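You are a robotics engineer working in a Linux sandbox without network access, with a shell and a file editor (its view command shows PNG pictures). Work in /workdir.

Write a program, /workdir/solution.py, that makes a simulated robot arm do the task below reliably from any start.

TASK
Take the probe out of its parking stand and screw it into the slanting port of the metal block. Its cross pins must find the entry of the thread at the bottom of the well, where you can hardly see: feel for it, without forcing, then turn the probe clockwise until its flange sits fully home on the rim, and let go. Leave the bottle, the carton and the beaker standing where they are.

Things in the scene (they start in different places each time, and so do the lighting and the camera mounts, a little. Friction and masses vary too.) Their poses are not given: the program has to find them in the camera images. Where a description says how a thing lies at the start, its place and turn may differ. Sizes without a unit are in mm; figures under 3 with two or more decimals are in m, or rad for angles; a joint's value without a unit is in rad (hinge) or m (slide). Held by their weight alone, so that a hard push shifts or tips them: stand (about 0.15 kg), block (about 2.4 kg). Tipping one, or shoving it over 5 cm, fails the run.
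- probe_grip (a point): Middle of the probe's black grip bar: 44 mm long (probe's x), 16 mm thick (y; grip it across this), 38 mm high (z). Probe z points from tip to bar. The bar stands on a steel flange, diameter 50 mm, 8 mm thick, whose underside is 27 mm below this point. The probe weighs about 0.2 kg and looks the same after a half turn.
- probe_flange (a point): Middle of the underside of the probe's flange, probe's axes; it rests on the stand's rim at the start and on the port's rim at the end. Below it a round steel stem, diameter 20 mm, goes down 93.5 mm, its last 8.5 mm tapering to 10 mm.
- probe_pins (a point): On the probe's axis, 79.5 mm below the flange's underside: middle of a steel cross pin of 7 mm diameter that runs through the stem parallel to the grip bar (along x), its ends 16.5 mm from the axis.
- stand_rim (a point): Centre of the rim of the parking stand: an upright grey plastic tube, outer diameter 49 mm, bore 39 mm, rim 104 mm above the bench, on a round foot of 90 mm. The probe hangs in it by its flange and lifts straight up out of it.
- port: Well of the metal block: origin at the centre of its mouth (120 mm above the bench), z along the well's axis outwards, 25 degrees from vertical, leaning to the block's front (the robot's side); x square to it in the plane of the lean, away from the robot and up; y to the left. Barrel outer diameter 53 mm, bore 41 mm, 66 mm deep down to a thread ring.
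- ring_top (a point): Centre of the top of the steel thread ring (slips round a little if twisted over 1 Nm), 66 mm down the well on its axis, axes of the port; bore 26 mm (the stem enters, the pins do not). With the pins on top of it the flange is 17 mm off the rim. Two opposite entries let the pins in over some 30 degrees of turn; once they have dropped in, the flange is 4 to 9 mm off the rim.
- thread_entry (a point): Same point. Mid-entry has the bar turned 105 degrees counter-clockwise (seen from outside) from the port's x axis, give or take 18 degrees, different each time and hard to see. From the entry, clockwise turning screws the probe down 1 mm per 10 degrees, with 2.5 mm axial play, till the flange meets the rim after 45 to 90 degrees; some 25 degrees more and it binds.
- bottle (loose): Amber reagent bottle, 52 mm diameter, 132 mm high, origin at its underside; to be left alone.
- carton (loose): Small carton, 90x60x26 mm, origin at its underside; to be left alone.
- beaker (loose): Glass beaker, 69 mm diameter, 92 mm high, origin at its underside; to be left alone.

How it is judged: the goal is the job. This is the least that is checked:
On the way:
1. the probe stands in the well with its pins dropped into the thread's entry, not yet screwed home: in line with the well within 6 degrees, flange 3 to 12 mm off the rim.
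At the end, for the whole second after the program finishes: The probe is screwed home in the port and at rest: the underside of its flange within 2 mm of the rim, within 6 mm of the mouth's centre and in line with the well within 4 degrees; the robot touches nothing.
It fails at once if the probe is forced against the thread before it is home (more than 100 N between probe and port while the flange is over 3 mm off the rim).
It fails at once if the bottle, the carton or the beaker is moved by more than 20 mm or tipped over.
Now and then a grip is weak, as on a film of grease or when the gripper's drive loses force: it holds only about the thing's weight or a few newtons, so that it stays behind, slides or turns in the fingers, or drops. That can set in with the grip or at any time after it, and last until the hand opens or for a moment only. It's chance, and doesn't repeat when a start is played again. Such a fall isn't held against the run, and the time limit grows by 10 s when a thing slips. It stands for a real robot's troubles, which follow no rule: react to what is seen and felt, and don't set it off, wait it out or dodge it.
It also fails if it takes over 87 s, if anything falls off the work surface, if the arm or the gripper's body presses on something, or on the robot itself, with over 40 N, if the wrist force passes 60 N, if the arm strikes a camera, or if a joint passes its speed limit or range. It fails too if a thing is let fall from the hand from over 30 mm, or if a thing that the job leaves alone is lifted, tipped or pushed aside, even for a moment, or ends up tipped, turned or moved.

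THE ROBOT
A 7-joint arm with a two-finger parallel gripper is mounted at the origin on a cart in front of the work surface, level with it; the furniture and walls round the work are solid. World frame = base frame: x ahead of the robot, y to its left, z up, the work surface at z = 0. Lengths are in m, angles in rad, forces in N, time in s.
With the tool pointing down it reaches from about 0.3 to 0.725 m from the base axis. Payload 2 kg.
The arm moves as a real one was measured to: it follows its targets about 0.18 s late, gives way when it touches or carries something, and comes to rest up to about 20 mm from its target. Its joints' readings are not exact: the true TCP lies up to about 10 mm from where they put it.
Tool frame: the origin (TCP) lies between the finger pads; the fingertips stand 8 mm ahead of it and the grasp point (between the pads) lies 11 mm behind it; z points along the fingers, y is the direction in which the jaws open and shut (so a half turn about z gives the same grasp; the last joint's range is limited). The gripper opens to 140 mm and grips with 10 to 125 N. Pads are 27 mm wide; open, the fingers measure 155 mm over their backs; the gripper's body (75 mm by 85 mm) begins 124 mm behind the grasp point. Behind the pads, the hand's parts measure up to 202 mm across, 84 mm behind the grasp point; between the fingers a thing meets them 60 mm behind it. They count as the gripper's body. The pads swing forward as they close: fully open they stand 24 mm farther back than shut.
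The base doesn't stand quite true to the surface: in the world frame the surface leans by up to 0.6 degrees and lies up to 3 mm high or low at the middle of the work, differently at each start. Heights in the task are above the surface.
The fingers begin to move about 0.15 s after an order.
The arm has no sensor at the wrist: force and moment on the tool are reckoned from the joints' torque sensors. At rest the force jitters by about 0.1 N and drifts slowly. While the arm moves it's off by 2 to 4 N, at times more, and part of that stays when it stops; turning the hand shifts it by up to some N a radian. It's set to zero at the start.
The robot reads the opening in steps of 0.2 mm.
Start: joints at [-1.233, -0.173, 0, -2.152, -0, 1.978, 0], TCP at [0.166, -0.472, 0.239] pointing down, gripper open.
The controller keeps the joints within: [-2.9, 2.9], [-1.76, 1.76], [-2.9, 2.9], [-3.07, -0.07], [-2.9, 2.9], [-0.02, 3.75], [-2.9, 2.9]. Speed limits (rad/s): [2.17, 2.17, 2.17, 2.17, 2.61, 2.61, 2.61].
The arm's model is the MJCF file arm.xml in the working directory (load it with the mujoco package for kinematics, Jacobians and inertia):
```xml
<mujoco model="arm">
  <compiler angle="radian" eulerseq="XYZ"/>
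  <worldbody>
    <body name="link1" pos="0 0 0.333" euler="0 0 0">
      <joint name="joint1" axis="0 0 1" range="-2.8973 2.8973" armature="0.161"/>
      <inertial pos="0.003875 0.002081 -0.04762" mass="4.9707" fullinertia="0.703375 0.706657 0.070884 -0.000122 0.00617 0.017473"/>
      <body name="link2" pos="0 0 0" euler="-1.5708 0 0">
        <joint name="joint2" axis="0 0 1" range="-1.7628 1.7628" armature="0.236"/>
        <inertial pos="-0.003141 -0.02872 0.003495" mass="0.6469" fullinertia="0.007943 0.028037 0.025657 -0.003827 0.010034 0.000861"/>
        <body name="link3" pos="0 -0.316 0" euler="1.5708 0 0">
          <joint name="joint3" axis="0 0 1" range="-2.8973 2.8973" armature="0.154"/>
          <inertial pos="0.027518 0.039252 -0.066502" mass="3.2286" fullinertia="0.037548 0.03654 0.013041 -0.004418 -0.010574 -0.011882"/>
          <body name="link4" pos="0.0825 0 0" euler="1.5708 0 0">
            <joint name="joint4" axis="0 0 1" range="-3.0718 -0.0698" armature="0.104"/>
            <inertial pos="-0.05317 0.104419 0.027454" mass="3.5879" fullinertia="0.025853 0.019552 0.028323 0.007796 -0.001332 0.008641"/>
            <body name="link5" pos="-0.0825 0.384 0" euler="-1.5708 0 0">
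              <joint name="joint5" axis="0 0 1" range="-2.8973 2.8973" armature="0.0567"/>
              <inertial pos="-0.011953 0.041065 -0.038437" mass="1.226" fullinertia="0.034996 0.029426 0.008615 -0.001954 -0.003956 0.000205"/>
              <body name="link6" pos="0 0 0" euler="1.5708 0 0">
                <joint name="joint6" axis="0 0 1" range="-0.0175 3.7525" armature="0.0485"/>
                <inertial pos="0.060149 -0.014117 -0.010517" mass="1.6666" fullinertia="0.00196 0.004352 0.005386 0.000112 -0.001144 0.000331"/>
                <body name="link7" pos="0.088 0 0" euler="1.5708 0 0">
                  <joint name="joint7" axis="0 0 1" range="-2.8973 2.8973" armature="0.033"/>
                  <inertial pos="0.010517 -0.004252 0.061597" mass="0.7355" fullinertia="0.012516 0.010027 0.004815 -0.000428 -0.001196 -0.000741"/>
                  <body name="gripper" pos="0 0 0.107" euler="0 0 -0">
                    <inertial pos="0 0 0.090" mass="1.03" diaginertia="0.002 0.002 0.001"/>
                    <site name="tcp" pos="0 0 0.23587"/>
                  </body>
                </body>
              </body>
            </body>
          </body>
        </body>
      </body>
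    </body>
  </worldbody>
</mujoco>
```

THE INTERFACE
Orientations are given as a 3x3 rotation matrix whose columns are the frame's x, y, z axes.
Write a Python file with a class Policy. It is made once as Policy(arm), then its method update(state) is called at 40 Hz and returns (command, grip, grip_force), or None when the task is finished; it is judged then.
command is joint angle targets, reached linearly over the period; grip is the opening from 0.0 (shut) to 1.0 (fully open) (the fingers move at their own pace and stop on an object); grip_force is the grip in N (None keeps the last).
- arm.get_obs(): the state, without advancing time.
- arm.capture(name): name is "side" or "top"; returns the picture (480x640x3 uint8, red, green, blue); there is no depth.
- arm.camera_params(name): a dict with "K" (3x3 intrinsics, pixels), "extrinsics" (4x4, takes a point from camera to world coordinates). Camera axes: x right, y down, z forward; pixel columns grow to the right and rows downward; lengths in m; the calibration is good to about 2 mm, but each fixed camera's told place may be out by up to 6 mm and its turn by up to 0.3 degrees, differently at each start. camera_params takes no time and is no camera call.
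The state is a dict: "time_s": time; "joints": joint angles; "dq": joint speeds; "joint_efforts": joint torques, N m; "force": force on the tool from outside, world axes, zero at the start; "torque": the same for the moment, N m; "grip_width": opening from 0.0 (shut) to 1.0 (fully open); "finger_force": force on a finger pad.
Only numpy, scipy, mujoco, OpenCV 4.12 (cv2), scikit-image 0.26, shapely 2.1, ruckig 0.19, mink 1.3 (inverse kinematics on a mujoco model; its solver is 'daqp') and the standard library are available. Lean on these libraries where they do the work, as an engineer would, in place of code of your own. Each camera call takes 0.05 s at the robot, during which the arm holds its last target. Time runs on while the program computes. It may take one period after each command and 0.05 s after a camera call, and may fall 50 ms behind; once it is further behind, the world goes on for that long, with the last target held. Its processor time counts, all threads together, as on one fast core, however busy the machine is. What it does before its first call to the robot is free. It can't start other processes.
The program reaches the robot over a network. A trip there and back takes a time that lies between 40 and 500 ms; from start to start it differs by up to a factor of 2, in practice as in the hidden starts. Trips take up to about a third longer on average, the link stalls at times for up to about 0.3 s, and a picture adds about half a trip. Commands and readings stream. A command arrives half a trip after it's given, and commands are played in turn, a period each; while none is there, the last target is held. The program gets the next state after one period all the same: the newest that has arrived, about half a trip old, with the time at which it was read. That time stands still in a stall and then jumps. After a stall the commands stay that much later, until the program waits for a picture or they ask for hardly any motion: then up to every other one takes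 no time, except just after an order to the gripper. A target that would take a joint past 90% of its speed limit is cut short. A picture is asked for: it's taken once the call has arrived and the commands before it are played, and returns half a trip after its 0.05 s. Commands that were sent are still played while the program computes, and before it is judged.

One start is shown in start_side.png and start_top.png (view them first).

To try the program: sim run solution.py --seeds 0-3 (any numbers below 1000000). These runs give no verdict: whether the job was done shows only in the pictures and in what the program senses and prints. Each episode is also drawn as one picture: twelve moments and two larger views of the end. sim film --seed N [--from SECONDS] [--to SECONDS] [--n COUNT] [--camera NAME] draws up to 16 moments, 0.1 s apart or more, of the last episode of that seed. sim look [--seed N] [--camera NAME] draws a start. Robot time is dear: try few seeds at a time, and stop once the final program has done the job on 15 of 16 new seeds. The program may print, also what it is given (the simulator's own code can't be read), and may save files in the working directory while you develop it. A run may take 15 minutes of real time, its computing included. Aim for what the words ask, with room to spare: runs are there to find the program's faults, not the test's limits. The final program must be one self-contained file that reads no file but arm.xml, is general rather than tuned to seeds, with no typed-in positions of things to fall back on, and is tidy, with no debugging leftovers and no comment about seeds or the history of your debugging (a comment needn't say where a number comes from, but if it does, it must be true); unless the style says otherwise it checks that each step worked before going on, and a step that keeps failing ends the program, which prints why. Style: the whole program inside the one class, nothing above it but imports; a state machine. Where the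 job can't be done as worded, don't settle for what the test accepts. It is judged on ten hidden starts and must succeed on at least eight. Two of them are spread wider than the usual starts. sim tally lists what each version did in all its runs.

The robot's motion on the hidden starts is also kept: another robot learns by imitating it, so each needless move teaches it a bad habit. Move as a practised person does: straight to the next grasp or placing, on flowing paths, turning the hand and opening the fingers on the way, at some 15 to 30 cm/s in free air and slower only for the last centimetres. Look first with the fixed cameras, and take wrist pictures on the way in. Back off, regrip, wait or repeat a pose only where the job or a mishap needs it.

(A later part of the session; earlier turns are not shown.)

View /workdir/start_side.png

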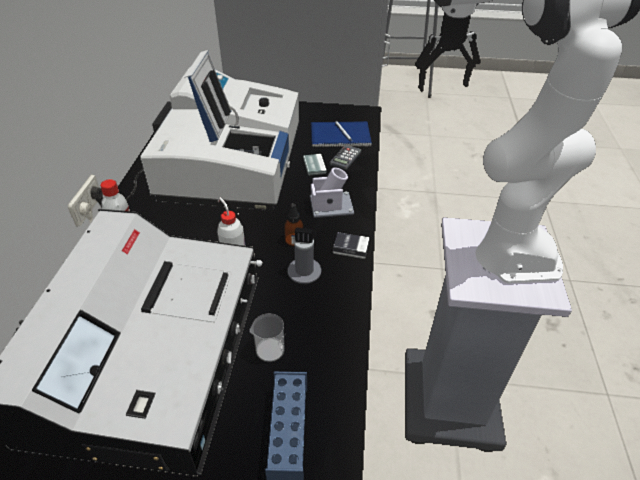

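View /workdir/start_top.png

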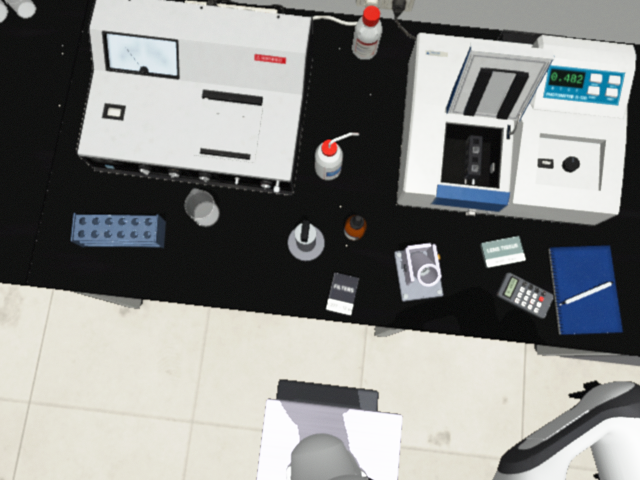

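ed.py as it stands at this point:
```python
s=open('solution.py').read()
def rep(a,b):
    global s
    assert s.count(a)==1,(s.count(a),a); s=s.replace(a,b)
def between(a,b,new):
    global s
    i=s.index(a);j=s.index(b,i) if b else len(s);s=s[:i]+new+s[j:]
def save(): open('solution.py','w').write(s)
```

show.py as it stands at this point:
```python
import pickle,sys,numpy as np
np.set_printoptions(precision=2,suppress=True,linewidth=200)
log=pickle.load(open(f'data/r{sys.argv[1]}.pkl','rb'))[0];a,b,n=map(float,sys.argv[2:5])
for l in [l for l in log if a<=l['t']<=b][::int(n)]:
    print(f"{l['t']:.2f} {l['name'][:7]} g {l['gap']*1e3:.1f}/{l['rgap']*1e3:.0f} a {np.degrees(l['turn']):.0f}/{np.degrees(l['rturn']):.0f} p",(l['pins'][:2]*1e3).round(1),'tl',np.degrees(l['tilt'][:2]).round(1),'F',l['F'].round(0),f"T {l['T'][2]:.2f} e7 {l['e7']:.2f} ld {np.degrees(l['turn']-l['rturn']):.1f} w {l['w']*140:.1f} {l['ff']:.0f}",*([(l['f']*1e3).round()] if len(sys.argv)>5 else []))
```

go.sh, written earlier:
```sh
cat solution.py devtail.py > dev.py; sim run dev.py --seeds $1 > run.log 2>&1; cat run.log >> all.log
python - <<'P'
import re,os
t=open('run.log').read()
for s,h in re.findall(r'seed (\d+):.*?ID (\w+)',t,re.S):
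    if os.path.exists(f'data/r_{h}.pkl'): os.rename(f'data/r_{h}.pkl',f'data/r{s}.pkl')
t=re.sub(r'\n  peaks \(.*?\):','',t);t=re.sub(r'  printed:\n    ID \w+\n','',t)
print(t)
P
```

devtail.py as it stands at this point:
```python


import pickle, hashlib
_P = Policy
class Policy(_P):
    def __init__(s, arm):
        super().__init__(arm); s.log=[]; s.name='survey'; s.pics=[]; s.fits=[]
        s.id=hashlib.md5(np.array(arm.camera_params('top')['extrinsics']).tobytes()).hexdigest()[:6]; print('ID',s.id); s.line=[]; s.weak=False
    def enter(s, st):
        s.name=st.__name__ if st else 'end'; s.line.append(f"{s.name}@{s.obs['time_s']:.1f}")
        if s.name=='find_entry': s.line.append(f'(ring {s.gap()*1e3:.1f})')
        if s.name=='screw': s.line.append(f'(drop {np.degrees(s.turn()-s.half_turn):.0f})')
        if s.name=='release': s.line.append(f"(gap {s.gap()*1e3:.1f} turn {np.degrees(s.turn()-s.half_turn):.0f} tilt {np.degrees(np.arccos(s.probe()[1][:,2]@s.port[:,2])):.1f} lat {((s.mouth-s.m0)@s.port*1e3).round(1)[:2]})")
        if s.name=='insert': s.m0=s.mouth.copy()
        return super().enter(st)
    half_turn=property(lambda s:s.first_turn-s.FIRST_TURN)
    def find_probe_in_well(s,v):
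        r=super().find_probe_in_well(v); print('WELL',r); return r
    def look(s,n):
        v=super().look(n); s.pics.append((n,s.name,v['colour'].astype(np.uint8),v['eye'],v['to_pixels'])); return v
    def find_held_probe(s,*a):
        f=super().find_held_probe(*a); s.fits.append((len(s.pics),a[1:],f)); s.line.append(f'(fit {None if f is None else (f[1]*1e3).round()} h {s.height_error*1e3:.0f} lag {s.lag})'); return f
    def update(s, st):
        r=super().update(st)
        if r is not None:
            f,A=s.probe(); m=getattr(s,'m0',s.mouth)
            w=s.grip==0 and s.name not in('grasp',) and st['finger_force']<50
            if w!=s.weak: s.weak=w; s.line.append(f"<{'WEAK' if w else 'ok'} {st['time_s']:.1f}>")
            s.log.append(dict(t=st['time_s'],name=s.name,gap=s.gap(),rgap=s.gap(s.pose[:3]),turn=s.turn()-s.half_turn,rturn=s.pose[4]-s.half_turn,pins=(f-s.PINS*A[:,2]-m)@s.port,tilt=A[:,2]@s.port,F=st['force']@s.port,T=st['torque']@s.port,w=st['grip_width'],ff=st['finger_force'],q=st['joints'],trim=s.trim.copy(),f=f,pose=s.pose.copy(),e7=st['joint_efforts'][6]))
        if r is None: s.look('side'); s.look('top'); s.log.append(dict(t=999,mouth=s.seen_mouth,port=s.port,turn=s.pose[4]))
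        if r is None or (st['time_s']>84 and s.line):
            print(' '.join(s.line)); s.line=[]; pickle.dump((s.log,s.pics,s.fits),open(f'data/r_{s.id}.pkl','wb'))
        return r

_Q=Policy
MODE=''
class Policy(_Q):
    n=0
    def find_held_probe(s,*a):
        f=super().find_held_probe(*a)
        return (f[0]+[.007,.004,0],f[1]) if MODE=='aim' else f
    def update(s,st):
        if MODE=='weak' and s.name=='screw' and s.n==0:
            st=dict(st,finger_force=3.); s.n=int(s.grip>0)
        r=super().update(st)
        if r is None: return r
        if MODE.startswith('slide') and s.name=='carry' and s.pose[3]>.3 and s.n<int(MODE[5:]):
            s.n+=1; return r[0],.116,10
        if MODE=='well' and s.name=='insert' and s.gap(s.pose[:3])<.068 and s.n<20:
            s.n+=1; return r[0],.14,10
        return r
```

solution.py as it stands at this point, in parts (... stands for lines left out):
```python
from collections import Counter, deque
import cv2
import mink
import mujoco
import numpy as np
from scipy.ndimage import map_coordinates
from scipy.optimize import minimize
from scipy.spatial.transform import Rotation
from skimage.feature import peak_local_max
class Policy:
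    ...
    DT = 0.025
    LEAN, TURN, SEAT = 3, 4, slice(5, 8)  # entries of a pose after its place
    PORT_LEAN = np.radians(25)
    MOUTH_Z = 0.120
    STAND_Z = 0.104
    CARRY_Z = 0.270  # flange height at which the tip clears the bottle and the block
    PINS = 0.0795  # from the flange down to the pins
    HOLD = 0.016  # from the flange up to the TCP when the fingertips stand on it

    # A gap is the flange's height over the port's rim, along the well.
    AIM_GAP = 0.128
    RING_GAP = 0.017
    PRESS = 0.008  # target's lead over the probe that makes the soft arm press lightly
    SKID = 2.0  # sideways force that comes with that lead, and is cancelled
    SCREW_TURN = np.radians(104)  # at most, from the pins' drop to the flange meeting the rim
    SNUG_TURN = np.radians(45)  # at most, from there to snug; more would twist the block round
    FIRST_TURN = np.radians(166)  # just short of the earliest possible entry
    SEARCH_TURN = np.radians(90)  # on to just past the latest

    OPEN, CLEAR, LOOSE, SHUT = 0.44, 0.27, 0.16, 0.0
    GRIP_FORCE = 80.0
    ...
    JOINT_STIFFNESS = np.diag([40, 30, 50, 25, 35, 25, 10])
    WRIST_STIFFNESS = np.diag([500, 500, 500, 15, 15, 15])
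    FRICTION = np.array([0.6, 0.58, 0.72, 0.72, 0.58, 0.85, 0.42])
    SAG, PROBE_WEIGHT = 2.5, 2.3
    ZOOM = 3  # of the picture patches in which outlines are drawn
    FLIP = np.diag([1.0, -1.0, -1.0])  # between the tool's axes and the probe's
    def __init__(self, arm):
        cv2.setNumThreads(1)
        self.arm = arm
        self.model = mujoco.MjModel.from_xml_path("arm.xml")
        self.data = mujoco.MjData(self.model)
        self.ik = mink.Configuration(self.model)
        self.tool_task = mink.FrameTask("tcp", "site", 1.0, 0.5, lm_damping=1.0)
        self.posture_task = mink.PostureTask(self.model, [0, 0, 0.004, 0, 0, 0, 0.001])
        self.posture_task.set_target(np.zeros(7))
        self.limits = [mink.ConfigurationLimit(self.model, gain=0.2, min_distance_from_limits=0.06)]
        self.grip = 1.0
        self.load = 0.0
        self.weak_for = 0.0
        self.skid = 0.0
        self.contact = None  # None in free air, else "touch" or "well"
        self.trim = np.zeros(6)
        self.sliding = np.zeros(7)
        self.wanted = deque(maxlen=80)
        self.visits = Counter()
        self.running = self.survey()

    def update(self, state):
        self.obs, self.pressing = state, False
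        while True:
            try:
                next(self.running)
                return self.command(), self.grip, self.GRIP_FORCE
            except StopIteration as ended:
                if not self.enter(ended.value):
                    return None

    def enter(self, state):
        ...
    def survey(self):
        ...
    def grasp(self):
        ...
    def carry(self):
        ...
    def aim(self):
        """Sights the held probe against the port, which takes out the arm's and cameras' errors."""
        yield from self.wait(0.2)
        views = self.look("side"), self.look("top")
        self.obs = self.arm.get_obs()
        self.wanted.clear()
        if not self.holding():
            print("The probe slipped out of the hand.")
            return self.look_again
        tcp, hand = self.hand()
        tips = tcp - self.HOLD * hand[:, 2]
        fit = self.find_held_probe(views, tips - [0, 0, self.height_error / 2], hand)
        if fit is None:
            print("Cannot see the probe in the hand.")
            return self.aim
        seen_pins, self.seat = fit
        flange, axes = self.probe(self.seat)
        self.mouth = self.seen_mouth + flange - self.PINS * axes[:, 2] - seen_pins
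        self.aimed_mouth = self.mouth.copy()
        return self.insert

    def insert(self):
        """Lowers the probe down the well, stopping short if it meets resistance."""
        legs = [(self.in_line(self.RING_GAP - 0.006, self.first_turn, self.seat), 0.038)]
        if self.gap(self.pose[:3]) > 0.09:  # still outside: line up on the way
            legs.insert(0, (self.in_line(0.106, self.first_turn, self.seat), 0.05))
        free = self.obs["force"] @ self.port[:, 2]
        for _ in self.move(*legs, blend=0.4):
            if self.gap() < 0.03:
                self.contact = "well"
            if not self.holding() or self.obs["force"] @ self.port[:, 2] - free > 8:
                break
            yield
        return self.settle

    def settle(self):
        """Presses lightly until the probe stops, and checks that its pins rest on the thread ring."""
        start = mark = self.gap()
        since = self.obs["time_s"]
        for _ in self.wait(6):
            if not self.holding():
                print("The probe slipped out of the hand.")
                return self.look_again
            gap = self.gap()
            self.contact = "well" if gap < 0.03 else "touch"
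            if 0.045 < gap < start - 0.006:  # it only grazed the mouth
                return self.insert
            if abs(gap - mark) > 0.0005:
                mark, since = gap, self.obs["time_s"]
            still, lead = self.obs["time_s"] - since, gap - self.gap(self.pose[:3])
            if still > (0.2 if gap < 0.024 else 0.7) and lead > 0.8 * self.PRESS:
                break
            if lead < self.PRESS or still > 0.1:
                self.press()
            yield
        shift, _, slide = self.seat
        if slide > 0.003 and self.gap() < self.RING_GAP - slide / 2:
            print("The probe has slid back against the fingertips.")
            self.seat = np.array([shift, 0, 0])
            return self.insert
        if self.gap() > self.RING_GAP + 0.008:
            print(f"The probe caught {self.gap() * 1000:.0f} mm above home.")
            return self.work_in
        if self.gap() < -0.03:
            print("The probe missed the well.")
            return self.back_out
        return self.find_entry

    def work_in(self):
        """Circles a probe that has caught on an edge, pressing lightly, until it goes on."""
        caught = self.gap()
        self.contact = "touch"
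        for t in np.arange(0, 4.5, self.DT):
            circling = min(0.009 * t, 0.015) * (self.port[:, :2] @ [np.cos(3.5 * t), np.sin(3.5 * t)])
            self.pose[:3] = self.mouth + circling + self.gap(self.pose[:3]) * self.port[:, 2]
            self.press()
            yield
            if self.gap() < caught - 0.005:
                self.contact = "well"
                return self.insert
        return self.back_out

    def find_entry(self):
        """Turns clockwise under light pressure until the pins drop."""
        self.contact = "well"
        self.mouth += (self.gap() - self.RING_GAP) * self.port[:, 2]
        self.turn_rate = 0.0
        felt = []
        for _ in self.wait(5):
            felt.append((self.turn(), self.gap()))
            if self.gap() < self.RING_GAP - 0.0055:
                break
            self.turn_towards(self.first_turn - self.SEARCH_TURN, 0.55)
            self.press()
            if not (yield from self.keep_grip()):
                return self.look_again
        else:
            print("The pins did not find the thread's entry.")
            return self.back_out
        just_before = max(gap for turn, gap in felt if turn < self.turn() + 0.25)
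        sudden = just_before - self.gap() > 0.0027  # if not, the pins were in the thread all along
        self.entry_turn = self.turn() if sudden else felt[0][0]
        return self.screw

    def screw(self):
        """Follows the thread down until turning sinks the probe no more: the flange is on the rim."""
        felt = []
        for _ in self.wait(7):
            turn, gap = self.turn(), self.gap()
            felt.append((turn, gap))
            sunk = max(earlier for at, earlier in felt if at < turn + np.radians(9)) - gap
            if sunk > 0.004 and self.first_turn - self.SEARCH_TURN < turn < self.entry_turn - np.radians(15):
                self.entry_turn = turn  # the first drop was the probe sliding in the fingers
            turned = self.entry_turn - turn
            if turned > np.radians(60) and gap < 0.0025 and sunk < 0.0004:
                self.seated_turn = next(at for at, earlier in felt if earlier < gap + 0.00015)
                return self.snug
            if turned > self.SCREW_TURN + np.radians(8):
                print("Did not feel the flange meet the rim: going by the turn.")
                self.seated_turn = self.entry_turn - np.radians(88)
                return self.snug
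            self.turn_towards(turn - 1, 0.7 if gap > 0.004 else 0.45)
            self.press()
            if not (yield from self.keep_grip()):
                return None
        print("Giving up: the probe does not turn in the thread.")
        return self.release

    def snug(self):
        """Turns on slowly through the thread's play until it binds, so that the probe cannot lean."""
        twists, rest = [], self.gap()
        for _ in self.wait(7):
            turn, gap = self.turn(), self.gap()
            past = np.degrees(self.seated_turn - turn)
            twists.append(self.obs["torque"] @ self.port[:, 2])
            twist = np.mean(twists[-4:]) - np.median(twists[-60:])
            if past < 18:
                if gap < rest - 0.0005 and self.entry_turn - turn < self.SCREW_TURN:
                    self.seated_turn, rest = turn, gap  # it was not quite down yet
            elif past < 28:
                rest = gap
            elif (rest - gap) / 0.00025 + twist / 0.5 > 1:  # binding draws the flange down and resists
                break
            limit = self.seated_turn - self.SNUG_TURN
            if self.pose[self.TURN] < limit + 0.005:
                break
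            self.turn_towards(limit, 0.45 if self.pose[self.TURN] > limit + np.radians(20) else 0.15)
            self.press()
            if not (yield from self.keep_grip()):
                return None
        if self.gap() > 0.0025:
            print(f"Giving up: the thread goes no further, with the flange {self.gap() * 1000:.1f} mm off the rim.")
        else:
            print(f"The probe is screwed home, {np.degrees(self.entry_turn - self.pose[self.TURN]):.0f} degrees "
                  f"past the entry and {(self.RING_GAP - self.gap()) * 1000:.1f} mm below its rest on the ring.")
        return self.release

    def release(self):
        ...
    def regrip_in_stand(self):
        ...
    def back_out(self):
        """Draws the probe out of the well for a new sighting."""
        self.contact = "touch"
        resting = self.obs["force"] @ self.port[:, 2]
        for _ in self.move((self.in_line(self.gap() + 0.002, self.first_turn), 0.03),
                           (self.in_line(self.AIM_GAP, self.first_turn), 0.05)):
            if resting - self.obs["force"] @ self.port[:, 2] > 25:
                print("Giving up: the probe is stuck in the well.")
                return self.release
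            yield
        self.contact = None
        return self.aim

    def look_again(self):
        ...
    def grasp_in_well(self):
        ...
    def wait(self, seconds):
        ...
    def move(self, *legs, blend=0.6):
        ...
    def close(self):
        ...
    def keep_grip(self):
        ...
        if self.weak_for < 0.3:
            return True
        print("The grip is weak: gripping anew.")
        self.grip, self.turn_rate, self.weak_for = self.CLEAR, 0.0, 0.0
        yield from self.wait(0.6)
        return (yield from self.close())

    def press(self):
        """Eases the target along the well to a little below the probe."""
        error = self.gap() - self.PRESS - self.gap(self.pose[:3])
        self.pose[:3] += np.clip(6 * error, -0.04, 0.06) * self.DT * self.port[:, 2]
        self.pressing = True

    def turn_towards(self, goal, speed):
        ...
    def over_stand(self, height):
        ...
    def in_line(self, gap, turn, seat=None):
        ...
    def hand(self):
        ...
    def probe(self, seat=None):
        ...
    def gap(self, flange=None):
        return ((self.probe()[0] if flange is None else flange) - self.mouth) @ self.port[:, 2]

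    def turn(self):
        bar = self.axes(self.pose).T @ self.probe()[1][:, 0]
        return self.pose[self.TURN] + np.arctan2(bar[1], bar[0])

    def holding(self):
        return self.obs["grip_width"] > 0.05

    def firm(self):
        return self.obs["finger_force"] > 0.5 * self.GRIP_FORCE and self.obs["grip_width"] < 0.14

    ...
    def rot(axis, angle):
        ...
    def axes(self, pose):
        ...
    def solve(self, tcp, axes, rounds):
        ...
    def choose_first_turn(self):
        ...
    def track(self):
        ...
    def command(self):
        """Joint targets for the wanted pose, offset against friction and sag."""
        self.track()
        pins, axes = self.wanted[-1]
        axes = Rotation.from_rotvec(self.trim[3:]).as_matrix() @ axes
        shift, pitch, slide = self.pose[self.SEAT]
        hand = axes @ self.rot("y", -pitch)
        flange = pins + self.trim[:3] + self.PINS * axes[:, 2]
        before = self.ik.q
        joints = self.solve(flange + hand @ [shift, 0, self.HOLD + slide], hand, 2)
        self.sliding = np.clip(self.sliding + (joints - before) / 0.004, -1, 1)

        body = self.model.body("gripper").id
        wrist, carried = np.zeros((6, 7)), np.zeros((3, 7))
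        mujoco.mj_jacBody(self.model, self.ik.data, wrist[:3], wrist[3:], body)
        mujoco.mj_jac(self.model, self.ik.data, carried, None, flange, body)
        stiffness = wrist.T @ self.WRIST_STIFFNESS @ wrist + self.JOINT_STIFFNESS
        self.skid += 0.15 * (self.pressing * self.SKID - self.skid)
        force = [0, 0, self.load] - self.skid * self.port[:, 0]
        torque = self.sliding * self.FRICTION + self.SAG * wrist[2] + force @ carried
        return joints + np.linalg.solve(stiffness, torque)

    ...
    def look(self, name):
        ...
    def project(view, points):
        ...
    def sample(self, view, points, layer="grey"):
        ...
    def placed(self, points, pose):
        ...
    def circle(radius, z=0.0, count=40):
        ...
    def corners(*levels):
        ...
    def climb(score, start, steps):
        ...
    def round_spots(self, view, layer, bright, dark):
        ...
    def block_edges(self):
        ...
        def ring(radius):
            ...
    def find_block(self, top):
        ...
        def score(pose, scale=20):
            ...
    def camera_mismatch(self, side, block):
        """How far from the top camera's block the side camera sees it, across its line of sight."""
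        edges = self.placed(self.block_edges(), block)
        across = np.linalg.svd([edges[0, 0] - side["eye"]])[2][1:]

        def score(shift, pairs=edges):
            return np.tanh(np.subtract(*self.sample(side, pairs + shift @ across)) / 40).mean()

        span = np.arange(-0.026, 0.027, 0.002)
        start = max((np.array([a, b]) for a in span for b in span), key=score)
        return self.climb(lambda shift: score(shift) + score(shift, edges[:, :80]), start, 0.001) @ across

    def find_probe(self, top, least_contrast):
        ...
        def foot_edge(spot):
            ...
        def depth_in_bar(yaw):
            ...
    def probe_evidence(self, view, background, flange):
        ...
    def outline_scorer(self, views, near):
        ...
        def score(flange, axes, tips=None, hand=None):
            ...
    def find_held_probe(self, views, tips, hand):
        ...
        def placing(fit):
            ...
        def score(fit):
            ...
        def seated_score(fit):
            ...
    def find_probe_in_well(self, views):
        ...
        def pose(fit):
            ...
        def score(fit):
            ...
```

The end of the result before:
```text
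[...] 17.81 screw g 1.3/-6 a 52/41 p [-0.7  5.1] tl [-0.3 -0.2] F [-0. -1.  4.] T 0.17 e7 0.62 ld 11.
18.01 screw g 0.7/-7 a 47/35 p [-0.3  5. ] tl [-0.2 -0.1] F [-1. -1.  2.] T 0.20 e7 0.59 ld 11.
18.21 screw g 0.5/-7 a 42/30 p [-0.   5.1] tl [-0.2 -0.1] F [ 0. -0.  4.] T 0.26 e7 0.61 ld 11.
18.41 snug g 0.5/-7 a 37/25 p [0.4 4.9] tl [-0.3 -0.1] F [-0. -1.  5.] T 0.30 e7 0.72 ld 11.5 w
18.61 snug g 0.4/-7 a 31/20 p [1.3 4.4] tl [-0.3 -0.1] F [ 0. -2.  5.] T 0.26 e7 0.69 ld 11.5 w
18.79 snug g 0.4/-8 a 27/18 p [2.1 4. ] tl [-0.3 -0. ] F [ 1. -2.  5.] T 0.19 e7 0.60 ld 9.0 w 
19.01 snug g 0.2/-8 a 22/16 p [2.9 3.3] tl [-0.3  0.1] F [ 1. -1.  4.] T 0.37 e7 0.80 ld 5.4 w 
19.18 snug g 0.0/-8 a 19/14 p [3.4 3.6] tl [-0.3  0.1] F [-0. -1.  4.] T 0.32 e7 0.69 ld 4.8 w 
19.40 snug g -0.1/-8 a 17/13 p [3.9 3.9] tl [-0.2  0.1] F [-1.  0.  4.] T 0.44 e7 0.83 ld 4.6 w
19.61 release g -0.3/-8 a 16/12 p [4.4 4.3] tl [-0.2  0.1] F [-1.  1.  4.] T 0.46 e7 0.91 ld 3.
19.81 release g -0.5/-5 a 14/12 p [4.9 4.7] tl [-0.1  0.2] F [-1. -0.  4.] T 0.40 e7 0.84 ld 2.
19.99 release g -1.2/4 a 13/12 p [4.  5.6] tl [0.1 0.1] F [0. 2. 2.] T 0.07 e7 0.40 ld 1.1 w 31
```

```bash
cd /workdir; python - <<'E'
from ed import *
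between("    PRESS =","    SCREW_TURN","""    PRESS, TOUCH = 0.011, 0.008  # leads of the target over the probe, by which the soft arm presses
    SKID = 250.0  # N/m of sideways force that comes with such a lead, and is cancelled
""")
between("        just_before =","        return self.screw\n",'''        began = next(turn for turn, gap in felt if gap < self.RING_GAP - 0.0025)
        self.entry_turn = max(self.turn(), began - np.radians(10))
''')
rep('''            if turned > np.radians(60) and gap < 0.0025 and sunk < 0.0004:
                self.seated_turn = next(at for at, earlier in felt if earlier < gap + 0.00015)
''','''            self.seated_turn = next(at for at, earlier in felt if earlier < gap + 0.0002)
            level = (gap < 0.0025 and sunk < 0.0004) or self.seated_turn - turn > np.radians(20)
            if level and turned > np.radians(60):
''')
rep("    def press(self):","    def press(self, lead):")
rep("to a little below the probe","to `lead` below the probe")
rep("self.gap() - self.PRESS - self.gap(","self.gap() - lead - self.gap(")
rep("self.pressing = True","self.lead = lead")
rep("self.obs, self.pressing = state, False","self.obs, self.lead = state, 0.0")
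rep("self.pressing * self.SKID","self.lead * self.SKID")
rep("""lead > 0.8 * self.PRESS:
                break
            if lead < self.PRESS or still > 0.1:
                self.press()""","""lead > 0.8 * self.TOUCH:
                break
            if lead < self.PRESS or still > 0.1:
                self.press(self.PRESS)""")
rep("self.port[:, 2]\n            self.press()","self.port[:, 2]\n            self.press(self.TOUCH)")
rep("else 0.15)\n            self.press()","else 0.15)\n            self.press(self.TOUCH)")
import ed; ed.s=ed.s.replace("self.press()","self.press(self.PRESS)")
save()
E
for s in 5 20; do sh go.sh $s; done | grep -v drawn; sed -i "s/f\[0\]+\[.007,.004,0\]/f[0]+[-.008,.003,0]/" devtail.py; sh go.sh 1 aim; python seat.py 5 20 1
```

```text
seed 5: ran (24.97 s, 0.53 s of it while the program computed) {'wrist_N': 12.51, 'joint_speed': 0.42}
    The probe is screwed home, 131 degrees past the entry and 16.3 mm below its rest on the ring.
    grasp@1.1 carry@5.2 aim@9.3 (fit [-5.  0.  0.] h -1 lag 24) insert@10.5 settle@14.3 find_entry@14.7 (ring 20.1) screw@15.9 (drop 148) snug@18.6 release@20.7 (gap 0.7 turn 22 tilt 0.3 lat [4.  3.6]) end@22.5
1 run

seed 20: ran (25.34 s, 0.57 s of it while the program computed) {'wrist_N': 14.9, 'joint_speed': 0.5}
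    The probe is screwed home, 125 degrees past the entry and 17.9 mm below its rest on the ring.
    grasp@0.8 carry@5.0 aim@9.2 (fit [5. 0. 0.] h 6 lag 18) insert@10.1 settle@13.8 find_entry@14.2 (ring 17.4) screw@16.3 (drop 114) snug@19.1 release@21.6 (gap -0.9 turn -7 tilt 0.1 lat [7.8 6.7]) end@23.3
1 run

seed 1: ran (27.66 s, 0.68 s of it while the program computed) {'wrist_N': 26.06, 'joint_speed': 0.48}
    Did not feel the flange meet the rim: going by the turn.
    The probe is screwed home, 133 degrees past the entry and 21.5 mm below its rest on the ring.
    grasp@1.1 carry@5.2 aim@9.6 (fit [-8.  0.  0.] h 3 lag 24) insert@10.9 settle@13.2 insert@13.8 settle@15.4 insert@15.7 settle@16.2 insert@16.9 settle@17.5 find_entry@18.2 (ring 20.6) screw@19.1 (drop 158) snug@22.6 release@23.3 (gap -4.5 turn 30 tilt 0.3 lat [16.   0.6]) end@25.1
seed 1 drawn, picture: /workdir/pics/film_71_1.png
1 run

5 block moved [ 1.   1.2 -2.5] drop->rim 88 past 42 gap 0.8->0.4 dT 0.24
20 block moved [ 2.5  1.3 -2.8] drop->rim 81 past 43 gap -0.9->-0.9 dT 0.01
1 block moved [-16.3  30.3 -29.4] drop->rim 111 past 21 gap -4.5->-4.3 dT -0.02
```

```bash
cd /workdir; python show.py 1 12.6 24 8 | cut -c1-90
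```

View /workdir/pics/film_71_1.png

```text
12.62 insert g 108.1/86 a 166/166 p [-2.4  2. ] tl [-0.4 -0.1] F [-7.  5.  1.] T -0.09 e7 
12.82 insert g 99.9/78 a 166/166 p [ 0.1 -0.6] tl [-0.2 -0. ] F [-7.  5.  1.] T -0.03 e7 -
13.03 insert g 93.0/71 a 166/166 p [ 1.2 -0.8] tl [-0.1  0.1] F [-7.  4.  1.] T -0.00 e7 -
13.23 settle g 86.5/63 a 166/166 p [1.4 0. ] tl [0.1 0.1] F [-10.   4.  13.] T 0.02 e7 -0.
13.42 settle g 86.3/69 a 166/166 p [2.4 0.1] tl [-0.   0.1] F [-10.   4.  11.] T 0.00 e7 -
13.63 settle g 83.4/70 a 166/166 p [ 7.5 -0.4] tl [-0.6  0.1] F [-10.   4.  13.] T 0.01 e7
13.82 insert g 80.2/70 a 166/166 p [12.3 -0.8] tl [-1.1  0.1] F [-6.  5. 11.] T -0.04 e7 -
14.03 insert g 80.4/67 a 166/166 p [12.4 -0.7] tl [-1.1  0.1] F [-7.  5.  7.] T -0.05 e7 -
14.20 insert g 80.4/60 a 166/166 p [12.4 -0.7] tl [-1.1  0.1] F [-6.  5.  7.] T -0.06 e7 -
14.39 insert g 80.4/52 a 166/166 p [12.4 -0.8] tl [-1.1  0.1] F [-6.  5.  7.] T -0.06 e7 -
14.62 insert g 80.3/44 a 166/166 p [13.3 -0.8] tl [-1.2  0.1] F [-10.   5.  14.] T -0.06 e
14.83 insert g 78.2/37 a 166/166 p [16.8 -0.8] tl [-1.7  0.1] F [-9.  5. 15.] T -0.09 e7 -
15.03 insert g 74.2/29 a 166/166 p [23.9 -0.7] tl [-2.5 -0. ] F [-9.  3. 17.] T 0.04 e7 -0
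15.23 insert g 70.0/22 a 166/166 p [31.3 -0.4] tl [-3.3 -0.1] F [-9.  3. 19.] T 0.08 e7 -0
15.41 settle g 66.7/17 a 166/166 p [37.  -0.1] tl [-4.  -0.1] F [-8.  3. 21.] T 0.05 e7 -0
15.63 settle g 62.4/17 a 166/166 p [44.3  0.3] tl [-4.9 -0.2] F [-9.  2. 23.] T 0.13 e7 -0
15.82 insert g 58.8/16 a 166/166 p [50.2  0.6] tl [-5.6 -0.3] F [-9.  3. 24.] T 0.05 e7 -0
16.03 insert g 56.2/12 a 166/166 p [54.2  0.8] tl [-6.1 -0.4] F [-9.  3. 25.] T 0.11 e7 -0
16.23 settle g 56.2/11 a 166/166 p [54.3  0.8] tl [-6.1 -0.3] F [-10.   3.  25.] T 0.12 e7
16.43 settle g 56.0/17 a 166/166 p [54.4  0.8] tl [-6.2 -0.3] F [-10.   3.  26.] T 0.11 e7
16.62 settle g 54.3/20 a 165/166 p [57.  1.] tl [-6.5 -0.4] F [-9.  4. 27.] T 0.04 e7 -0.3
16.81 settle g 52.5/20 a 165/166 p [56.1  0.9] tl [-6.4 -0.4] F [-8.  4. 24.] T 0.13 e7 -0
17.02 insert g 39.3/19 a 166/166 p [34.4 -0.8] tl [-3.6 -0. ] F [-0.  5.  1.] T -0.01 e7 -
17.23 insert g 34.5/13 a 166/166 p [28.7 -1.1] tl [-2.9  0.1] F [0. 6. 1.] T -0.15 e7 -0.6
17.42 insert g 34.5/11 a 166/166 p [28.7 -1.1] tl [-2.9  0.1] F [0. 6. 1.] T -0.15 e7 -0.5
17.62 settle g 31.7/11 a 166/166 p [29.1 -0.5] tl [-2.9  0. ] F [-2.  6.  1.] T -0.11 e7 -
17.82 settle g 24.0/11 a 166/166 p [28.8  0.8] tl [-2.9 -0.1] F [-1.  6.  1.] T -0.17 e7 -
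18.02 settle g 20.6/10 a 166/166 p [28.7  1.4] tl [-2.9 -0.1] F [-1.  6.  1.] T -0.17 e7 -
18.23 find_en g 17.0/6 a 166/166 p [28.7  1. ] tl [-2.8 -0.1] F [-2.  7.  0.] T -0.12 e7 -
18.43 find_en g 16.8/6 a 166/161 p [28.8  0.6] tl [-1.9 -0. ] F [-2.  6.  2.] T -0.09 e7 -
18.63 find_en g 15.6/5 a 166/155 p [28.9  0.5] tl [-1.  0.] F [-3.  6.  1.] T -0.05 e7 -0.
18.83 find_en g 13.8/4 a 164/149 p [29.  1.] tl [-0.  0.] F [-3.  4.  1.] T 0.04 e7 0.47 l
19.02 find_en g 11.9/2 a 160/142 p [28.8  0.6] tl [0.6 0.1] F [-3.  3.  1.] T 0.12 e7 0.59
19.21 screw g 10.4/1 a 154/135 p [28.4  0. ] tl [0.9 0.1] F [-2.  4.  1.] T 0.08 e7 0.50 l
19.42 screw g 9.2/-1 a 148/127 p [28. -1.] tl [1.1 0.2] F [-2.  4. -1.] T 0.07 e7 0.43 ld 
19.62 screw g 7.1/-3 a 141/119 p [27.6 -1.6] tl [1.2 0.3] F [-3.  5.  0.] T 0.14 e7 0.55 l
19.81 screw g 6.0/-4 a 134/111 p [27.8 -1.2] tl [1.2 0.2] F [-5.  5.  6.] T 0.32 e7 0.72 l
20.02 screw g 5.7/-5 a 126/103 p [28.3  0.4] tl [1.2 0.2] F [-5.  6.  9.] T 0.34 e7 0.74 l
20.23 screw g 4.8/-5 a 117/95 p [29.1  2.2] tl [1. 0.] F [-3.  8.  2.] T 0.38 e7 0.84 ld 2
20.42 screw g 2.8/-7 a 110/88 p [29.9  4.2] tl [ 0.5 -0.1] F [-2.  9.  1.] T 0.38 e7 0.76 
20.62 screw g 2.1/-8 a 102/83 p [30.9  4.2] tl [ 0.3 -0.2] F [-0.  7.  3.] T 0.34 e7 0.75 
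20.82 screw g 1.5/-9 a 93/78 p [31.7  4.4] tl [ 0.1 -0.2] F [-0.  8.  4.] T 0.42 e7 0.80 l
21.02 screw g 0.9/-10 a 87/73 p [32.4  4.6] tl [-0.  -0.2] F [1. 9. 3.] T 0.41 e7 0.85 ld 
21.22 screw g 0.2/-10 a 82/68 p [33.   4.7] tl [-0.1 -0.2] F [1. 8. 2.] T 0.37 e7 0.76 ld 
21.43 screw g -0.5/-11 a 77/62 p [33.6  5.2] tl [-0.2 -0.2] F [1. 9. 3.] T 0.47 e7 0.89 ld
21.59 screw g -1.1/-12 a 73/57 p [34.   5.5] tl [-0.3 -0.2] F [3. 9. 3.] T 0.43 e7 0.83 ld
21.82 screw g -1.7/-12 a 67/52 p [34.6  5.6] tl [-0.3 -0.2] F [ 3. 10.  2.] T 0.50 e7 0.95
22.03 screw g -2.6/-13 a 61/47 p [35.   5.9] tl [-0.3 -0.1] F [2. 9. 1.] T 0.57 e7 0.92 ld
22.23 screw g -3.3/-14 a 56/42 p [35.4  5.7] tl [-0.3 -0.1] F [3. 9. 2.] T 0.55 e7 0.98 ld
22.43 screw g -4.0/-14 a 51/37 p [35.7  5.6] tl [-0.3 -0.1] F [3. 9. 2.] T 0.62 e7 1.03 ld
22.62 screw g -4.5/-15 a 46/31 p [36.   5.5] tl [-0.3 -0. ] F [ 3. 10.  4.] T 0.66 e7 1.15
22.83 snug g -4.6/-13 a 41/29 p [36.4  5.2] tl [-0.3 -0. ] F [4. 9. 4.] T 0.58 e7 0.96 ld 
23.03 snug g -4.6/-13 a 36/27 p [36.8  4.9] tl [-0.3  0. ] F [ 4. 10.  7.] T 0.73 e7 1.16 
23.23 snug g -4.5/-13 a 31/25 p [37.2  4.6] tl [-0.3  0. ] F [4. 9. 7.] T 0.67 e7 1.00 ld 
23.42 release g -4.3/-12 a 29/25 p [36.9  4.6] tl [-0.3  0. ] F [5. 9. 4.] T 0.62 e7 1.08 
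23.62 release g -4.3/-8 a 27/25 p [36.9  4.6] tl [-0.2 -0. ] F [5. 9. 4.] T 0.65 e7 1.06 l
23.82 release g -4.3/1 a 26/25 p [36.6  4.5] tl [-0.2 -0. ] F [6. 9. 5.] T 0.62 e7 1.02 ld
```

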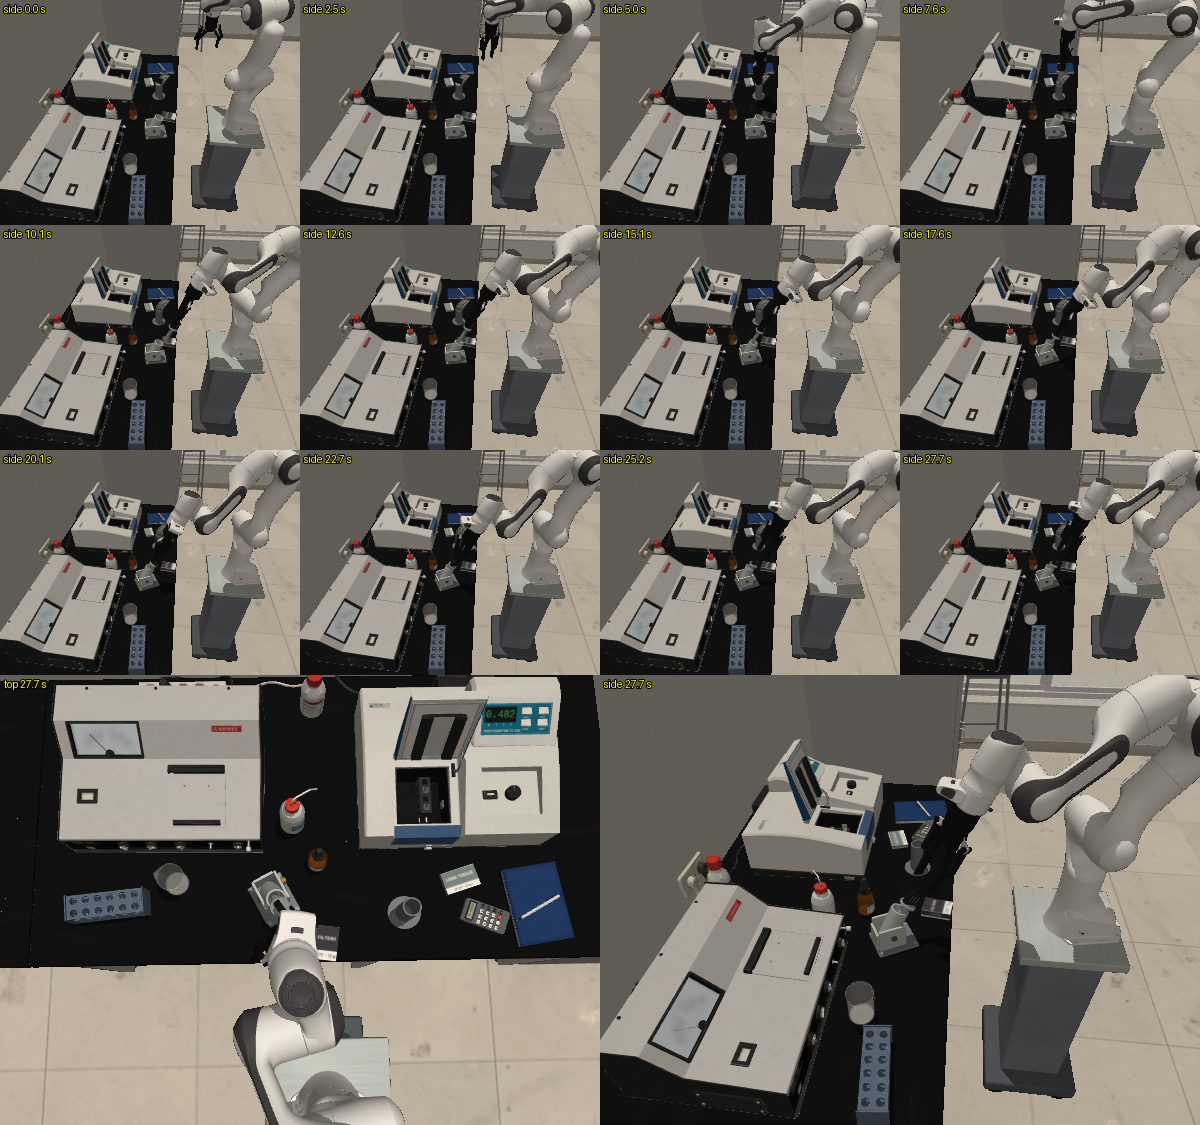

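```bash
cd /workdir; python - <<'E'
from ed import *
rep("        self.aimed_mouth = self.mouth.copy()\n",'        self.aimed_mouth, self.free_force = self.mouth.copy(), self.obs["force"]\n')
rep('''            legs.insert(0, (self.in_line(0.106, self.first_turn, self.seat), 0.05))
        free = self.obs["force"] @ self.port[:, 2]
''','''            legs[:0] = [(self.in_line(gap, self.first_turn, self.seat), speed)
                        for gap, speed in ((0.106, 0.05), (0.09, 0.04), (0.068, 0.025))]
''')
rep("# still outside: line up on the way","# still outside: line up, and ease the pins through the mouth")
rep('self.obs["force"] @ self.port[:, 2] - free > 8:','self.resistance() > 6:')
rep("if 0.045 < gap < start - 0.006:  #","if 0.045 < gap < start - 0.006 and self.resistance() < 3:  #")
rep('''            gap = self.gap()
            self.contact = "well" if gap''','''            gap = self.gap()
            if np.linalg.norm(self.stray(self.aimed_mouth)) > 0.02 or gap < -0.03:
                print("The probe has strayed from the well.")
                return self.back_out
            self.contact = "well" if gap''')
rep('''        if self.gap() < -0.03:
            print("The probe missed the well.")
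            return self.back_out
''','')
rep("if lead < self.PRESS or still > 0.1:","if lead < self.PRESS or still > 0.1 or self.resistance() > 6:")
rep("-0.04, 0.06)","-0.04, 0.1)")
rep('''        caught = self.gap()
''','''        caught = self.gap()
        self.mouth += self.stray(self.mouth)
''')
rep('''            if self.gap() < caught - 0.005:
''','''            if self.gap() < caught - 0.006 and self.resistance() < 3:
                self.mouth += self.stray(self.mouth)
''')
rep('''        resting = self.obs["force"] @ self.port[:, 2]
''','')
rep('resting - self.obs["force"] @ self.port[:, 2] > 25','self.resistance() < -18')
rep("        self.skid = 0.0\n","        self.skid = 0.0\n        self.free_force = np.zeros(3)\n")
rep('''    def holding(self):''','''    def stray(self, mouth):
        """The pins' offset from the axis of a well that opens at `mouth`."""
        flange, axes = self.probe()
        return self.port[:, :2] @ self.port[:, :2].T @ (flange - self.PINS * axes[:, 2] - mouth)

    def resistance(self):
        return (self.obs["force"] - self.free_force) @ self.port[:, 2]

    def holding(self):''')
rep('''        tcp, hand = self.hand()
        tips''','''        if self.visits["insert"]:  # an earlier try may have nudged the block along its length
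            nudge = self.camera_mismatch(views[0], np.r_[self.seen_mouth[:2], self.yaw])
            length = self.rot("z", self.yaw)[:, 0]
            self.seen_mouth += (nudge @ length) * length
        tcp, hand = self.hand()
        tips''')
rep("How far from the top camera's block the side camera sees it,","How far from the pose `block` the side camera sees the block,")
save()
t=open('devtail.py').read();t=t.replace("if MODE=='aim' else","if MODE=='aim' and s.visits['aim']==1 else");open('devtail.py','w').write(t)
E
sh go.sh 1 aim; sh go.sh 20 aim; sed -i "s/f\[0\]+\[-.008,.003,0\]/f[0]+[.009,-.006,0]/" devtail.py; sh go.sh 7 aim; python seat.py 1 20 7;python show.py 1 12.9 20 8 | cut -c1-90
```

```text
seed 1: ran (30.57 s, 0.62 s of it while the program computed) {'wrist_N': 13.74, 'joint_speed': 0.48}
    The probe caught 86 mm above home.
    The probe is screwed home, 124 degrees past the entry and 15.9 mm below its rest on the ring.
    grasp@1.1 carry@5.1 aim@9.6 (fit [-8.  0.  0.] h 3 lag 24) insert@10.8 settle@13.2 work_in@14.4 insert@17.5 settle@19.7 find_entry@20.2 (ring 17.1) screw@21.4 (drop 147) snug@23.8 release@26.2 (gap 1.1 turn 28 tilt 0.1 lat [9.7 6.4]) end@28.0
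seed 1 drawn, picture: /workdir/pics/film_72_1.png
1 run

seed 20: ran (29.95 s, 0.62 s of it while the program computed) {'wrist_N': 14.56, 'joint_speed': 0.55}
    The probe caught 87 mm above home.
    The probe is screwed home, 125 degrees past the entry and 15.9 mm below its rest on the ring.
    grasp@0.8 carry@5.0 aim@9.2 (fit [5. 0. 0.] h 6 lag 18) insert@10.1 settle@12.1 work_in@13.6 insert@16.6 settle@18.7 find_entry@19.1 (ring 18.0) screw@21.1 (drop 117) snug@23.6 release@26.1 (gap 1.1 turn -4 tilt 0.1 lat [14.9 13.4]) end@27.9
seed 20 drawn, picture: /workdir/pics/film_73_20.png
1 run

seed 7: ran (30.11 s, 0.57 s of it while the program computed) {'wrist_N': 18.27, 'joint_speed': 0.4}
    The probe caught 80 mm above home.
    The probe is screwed home, 129 degrees past the entry and 17.1 mm below its rest on the ring.
    grasp@1.1 carry@5.3 aim@9.5 (fit [-1.  0.  0.] h 2 lag 24) insert@10.8 settle@13.2 work_in@14.5 insert@16.8 settle@19.0 find_entry@19.4 (ring 15.1) screw@21.3 (drop 126) snug@24.1 release@25.8 (gap -0.1 turn 3 tilt 0.3 lat [3.4 2.8]) end@27.6
seed 7 drawn, picture: /workdir/pics/film_74_7.png
1 run

1 block moved [ 8.5 -0.3  2. ] drop->rim 81 past 43 gap 1.3->0.9 dT -0.05
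20 block moved [ 5.4 -2.5  0. ] drop->rim 81 past 42 gap 1.2->0.9 dT 0.46
7 block moved [ 2.7  2.3 -2.2] drop->rim 90 past 37 gap 0.6->-0.5 dT 0.15
12.93 insert g 94.8/79 a 166/166 p [ 0.7 -0.8] tl [-0.1  0.1] F [-7.  5.  1.] T -0.05 e7 -
13.12 insert g 88.6/74 a 166/166 p [ 0.6 -0.5] tl [0.1 0.1] F [-7.  4.  1.] T 0.02 e7 -0.4
13.32 settle g 86.8/74 a 166/166 p [ 1.1 -0.1] tl [0.1 0.1] F [-10.   4.   8.] T 0.00 e7 -
13.51 settle g 86.7/75 a 166/166 p [ 1.4 -0.2] tl [0.1 0.1] F [-10.   4.  13.] T -0.02 e7 
13.72 settle g 85.4/75 a 166/166 p [ 2.7 -0.4] tl [-0.1  0.1] F [-8.  4. 11.] T -0.01 e7 -
13.91 settle g 85.5/75 a 166/166 p [ 2.7 -0.4] tl [-0.1  0.1] F [-8.  4. 10.] T -0.01 e7 -
14.12 settle g 85.5/75 a 166/166 p [ 2.6 -0.4] tl [-0.1  0.1] F [-8.  4.  9.] T -0.01 e7 -
14.32 settle g 85.5/75 a 166/166 p [ 2.6 -0.4] tl [-0.1  0.1] F [-8.  5.  9.] T -0.03 e7 -
14.53 work_in g 85.5/76 a 166/166 p [ 2.6 -0.4] tl [-0.1  0.1] F [-8.  5.  9.] T -0.03 e7 
14.71 work_in g 85.5/77 a 166/166 p [ 2.6 -0.4] tl [-0.1  0.1] F [-8.  5.  9.] T -0.02 e7 
14.90 work_in g 85.5/77 a 166/166 p [ 2.8 -0.4] tl [-0.1  0.1] F [-8.  5. 10.] T -0.03 e7 
15.12 work_in g 85.6/78 a 166/166 p [ 2.9 -0.4] tl [0.1 0.1] F [-9.  4.  9.] T 0.03 e7 0.0
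15.29 work_in g 85.6/78 a 166/166 p [ 2.8 -0.2] tl [0.2 0.2] F [-8.  3.  8.] T 0.01 e7 0.4
15.51 work_in g 85.7/78 a 166/166 p [2.7 0.2] tl [0.2 0.2] F [-8.  3.  7.] T 0.04 e7 0.43 
15.70 work_in g 85.6/78 a 166/166 p [ 2.4 -0.1] tl [0.2 0.3] F [-7.  4.  7.] T 0.04 e7 -0.
15.92 work_in g 85.6/78 a 166/166 p [ 0.9 -1.4] tl [0.2 0.1] F [-7.  6.  6.] T -0.00 e7 -0
16.12 work_in g 85.5/78 a 166/166 p [ 0.7 -3.7] tl [ 0.2 -0.1] F [-9.  6.  9.] T 0.03 e7 -
16.32 work_in g 85.7/78 a 166/166 p [ 1.1 -4. ] tl [ 0.3 -0.5] F [-10.   7.   8.] T 0.03 e
16.51 work_in g 85.1/77 a 166/166 p [ 3.4 -4.5] tl [ 0.5 -0.6] F [-12.   5.   8.] T 0.13 e
16.73 work_in g 83.5/76 a 166/166 p [ 7.8 -3.3] tl [ 0.8 -0.1] F [-12.   3.  10.] T 0.12 e
16.89 work_in g 83.4/76 a 166/166 p [9.5 0. ] tl [0.8 0.3] F [-10.   2.   6.] T 0.14 e7 0.
17.12 work_in g 83.3/75 a 166/166 p [8.8 2.7] tl [0.7 0.9] F [-8.  1.  8.] T 0.07 e7 0.47 
17.32 work_in g 83.2/75 a 166/166 p [5.6 6.1] tl [0.4 0.8] F [-5.  4.  6.] T -0.00 e7 0.27
17.49 work_in g 79.6/74 a 166/166 p [-5.5  4.2] tl [0.8 0.6] F [-4.  3. -1.] T -0.06 e7 -0
17.71 insert g 77.9/72 a 166/166 p [ 0.3 -4.8] tl [0.2 0.1] F [-5.  7. -1.] T -0.15 e7 -0.
17.92 insert g 77.4/66 a 166/166 p [  1.6 -11.5] tl [ 0.1 -0.2] F [-5.  8.  0.] T -0.21 e7
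18.10 insert g 75.6/59 a 166/166 p [  2.3 -11.5] tl [ 0.3 -0.6] F [-7.  8.  1.] T -0.12 e7
18.32 insert g 72.0/51 a 166/166 p [  2.6 -11.3] tl [ 0.4 -0.5] F [-8.  6.  2.] T 0.03 e7 
18.52 insert g 67.2/44 a 166/166 p [  2.8 -10.9] tl [ 0.4 -0.4] F [-8.  6.  2.] T 0.00 e7 
18.71 insert g 60.1/37 a 166/166 p [  2.8 -10.1] tl [ 0.4 -0.2] F [-8.  4.  1.] T 0.05 e7 
18.93 insert g 52.1/30 a 166/166 p [ 2.9 -9.2] tl [ 0.3 -0.1] F [-7.  3.  1.] T 0.10 e7 0.
19.12 insert g 45.3/22 a 166/166 p [ 2.9 -8.4] tl [0.2 0.1] F [-7.  2.  0.] T 0.14 e7 0.58
19.31 insert g 38.7/15 a 166/166 p [ 3.1 -7.5] tl [0.  0.2] F [-6.  3. -0.] T 0.08 e7 0.45
19.52 insert g 31.4/11 a 166/166 p [ 3.2 -6.4] tl [-0.1  0.3] F [-6.  2. -0.] T 0.11 e7 0.
19.72 settle g 24.7/11 a 166/166 p [ 3.8 -4.9] tl [-0.3  0.3] F [-8.  3.  1.] T 0.11 e7 0.
19.92 settle g 18.6/10 a 166/166 p [ 5.  -1.5] tl [-0.6  0.2] F [-7.  3. -0.] T 0.16 e7 0.
```

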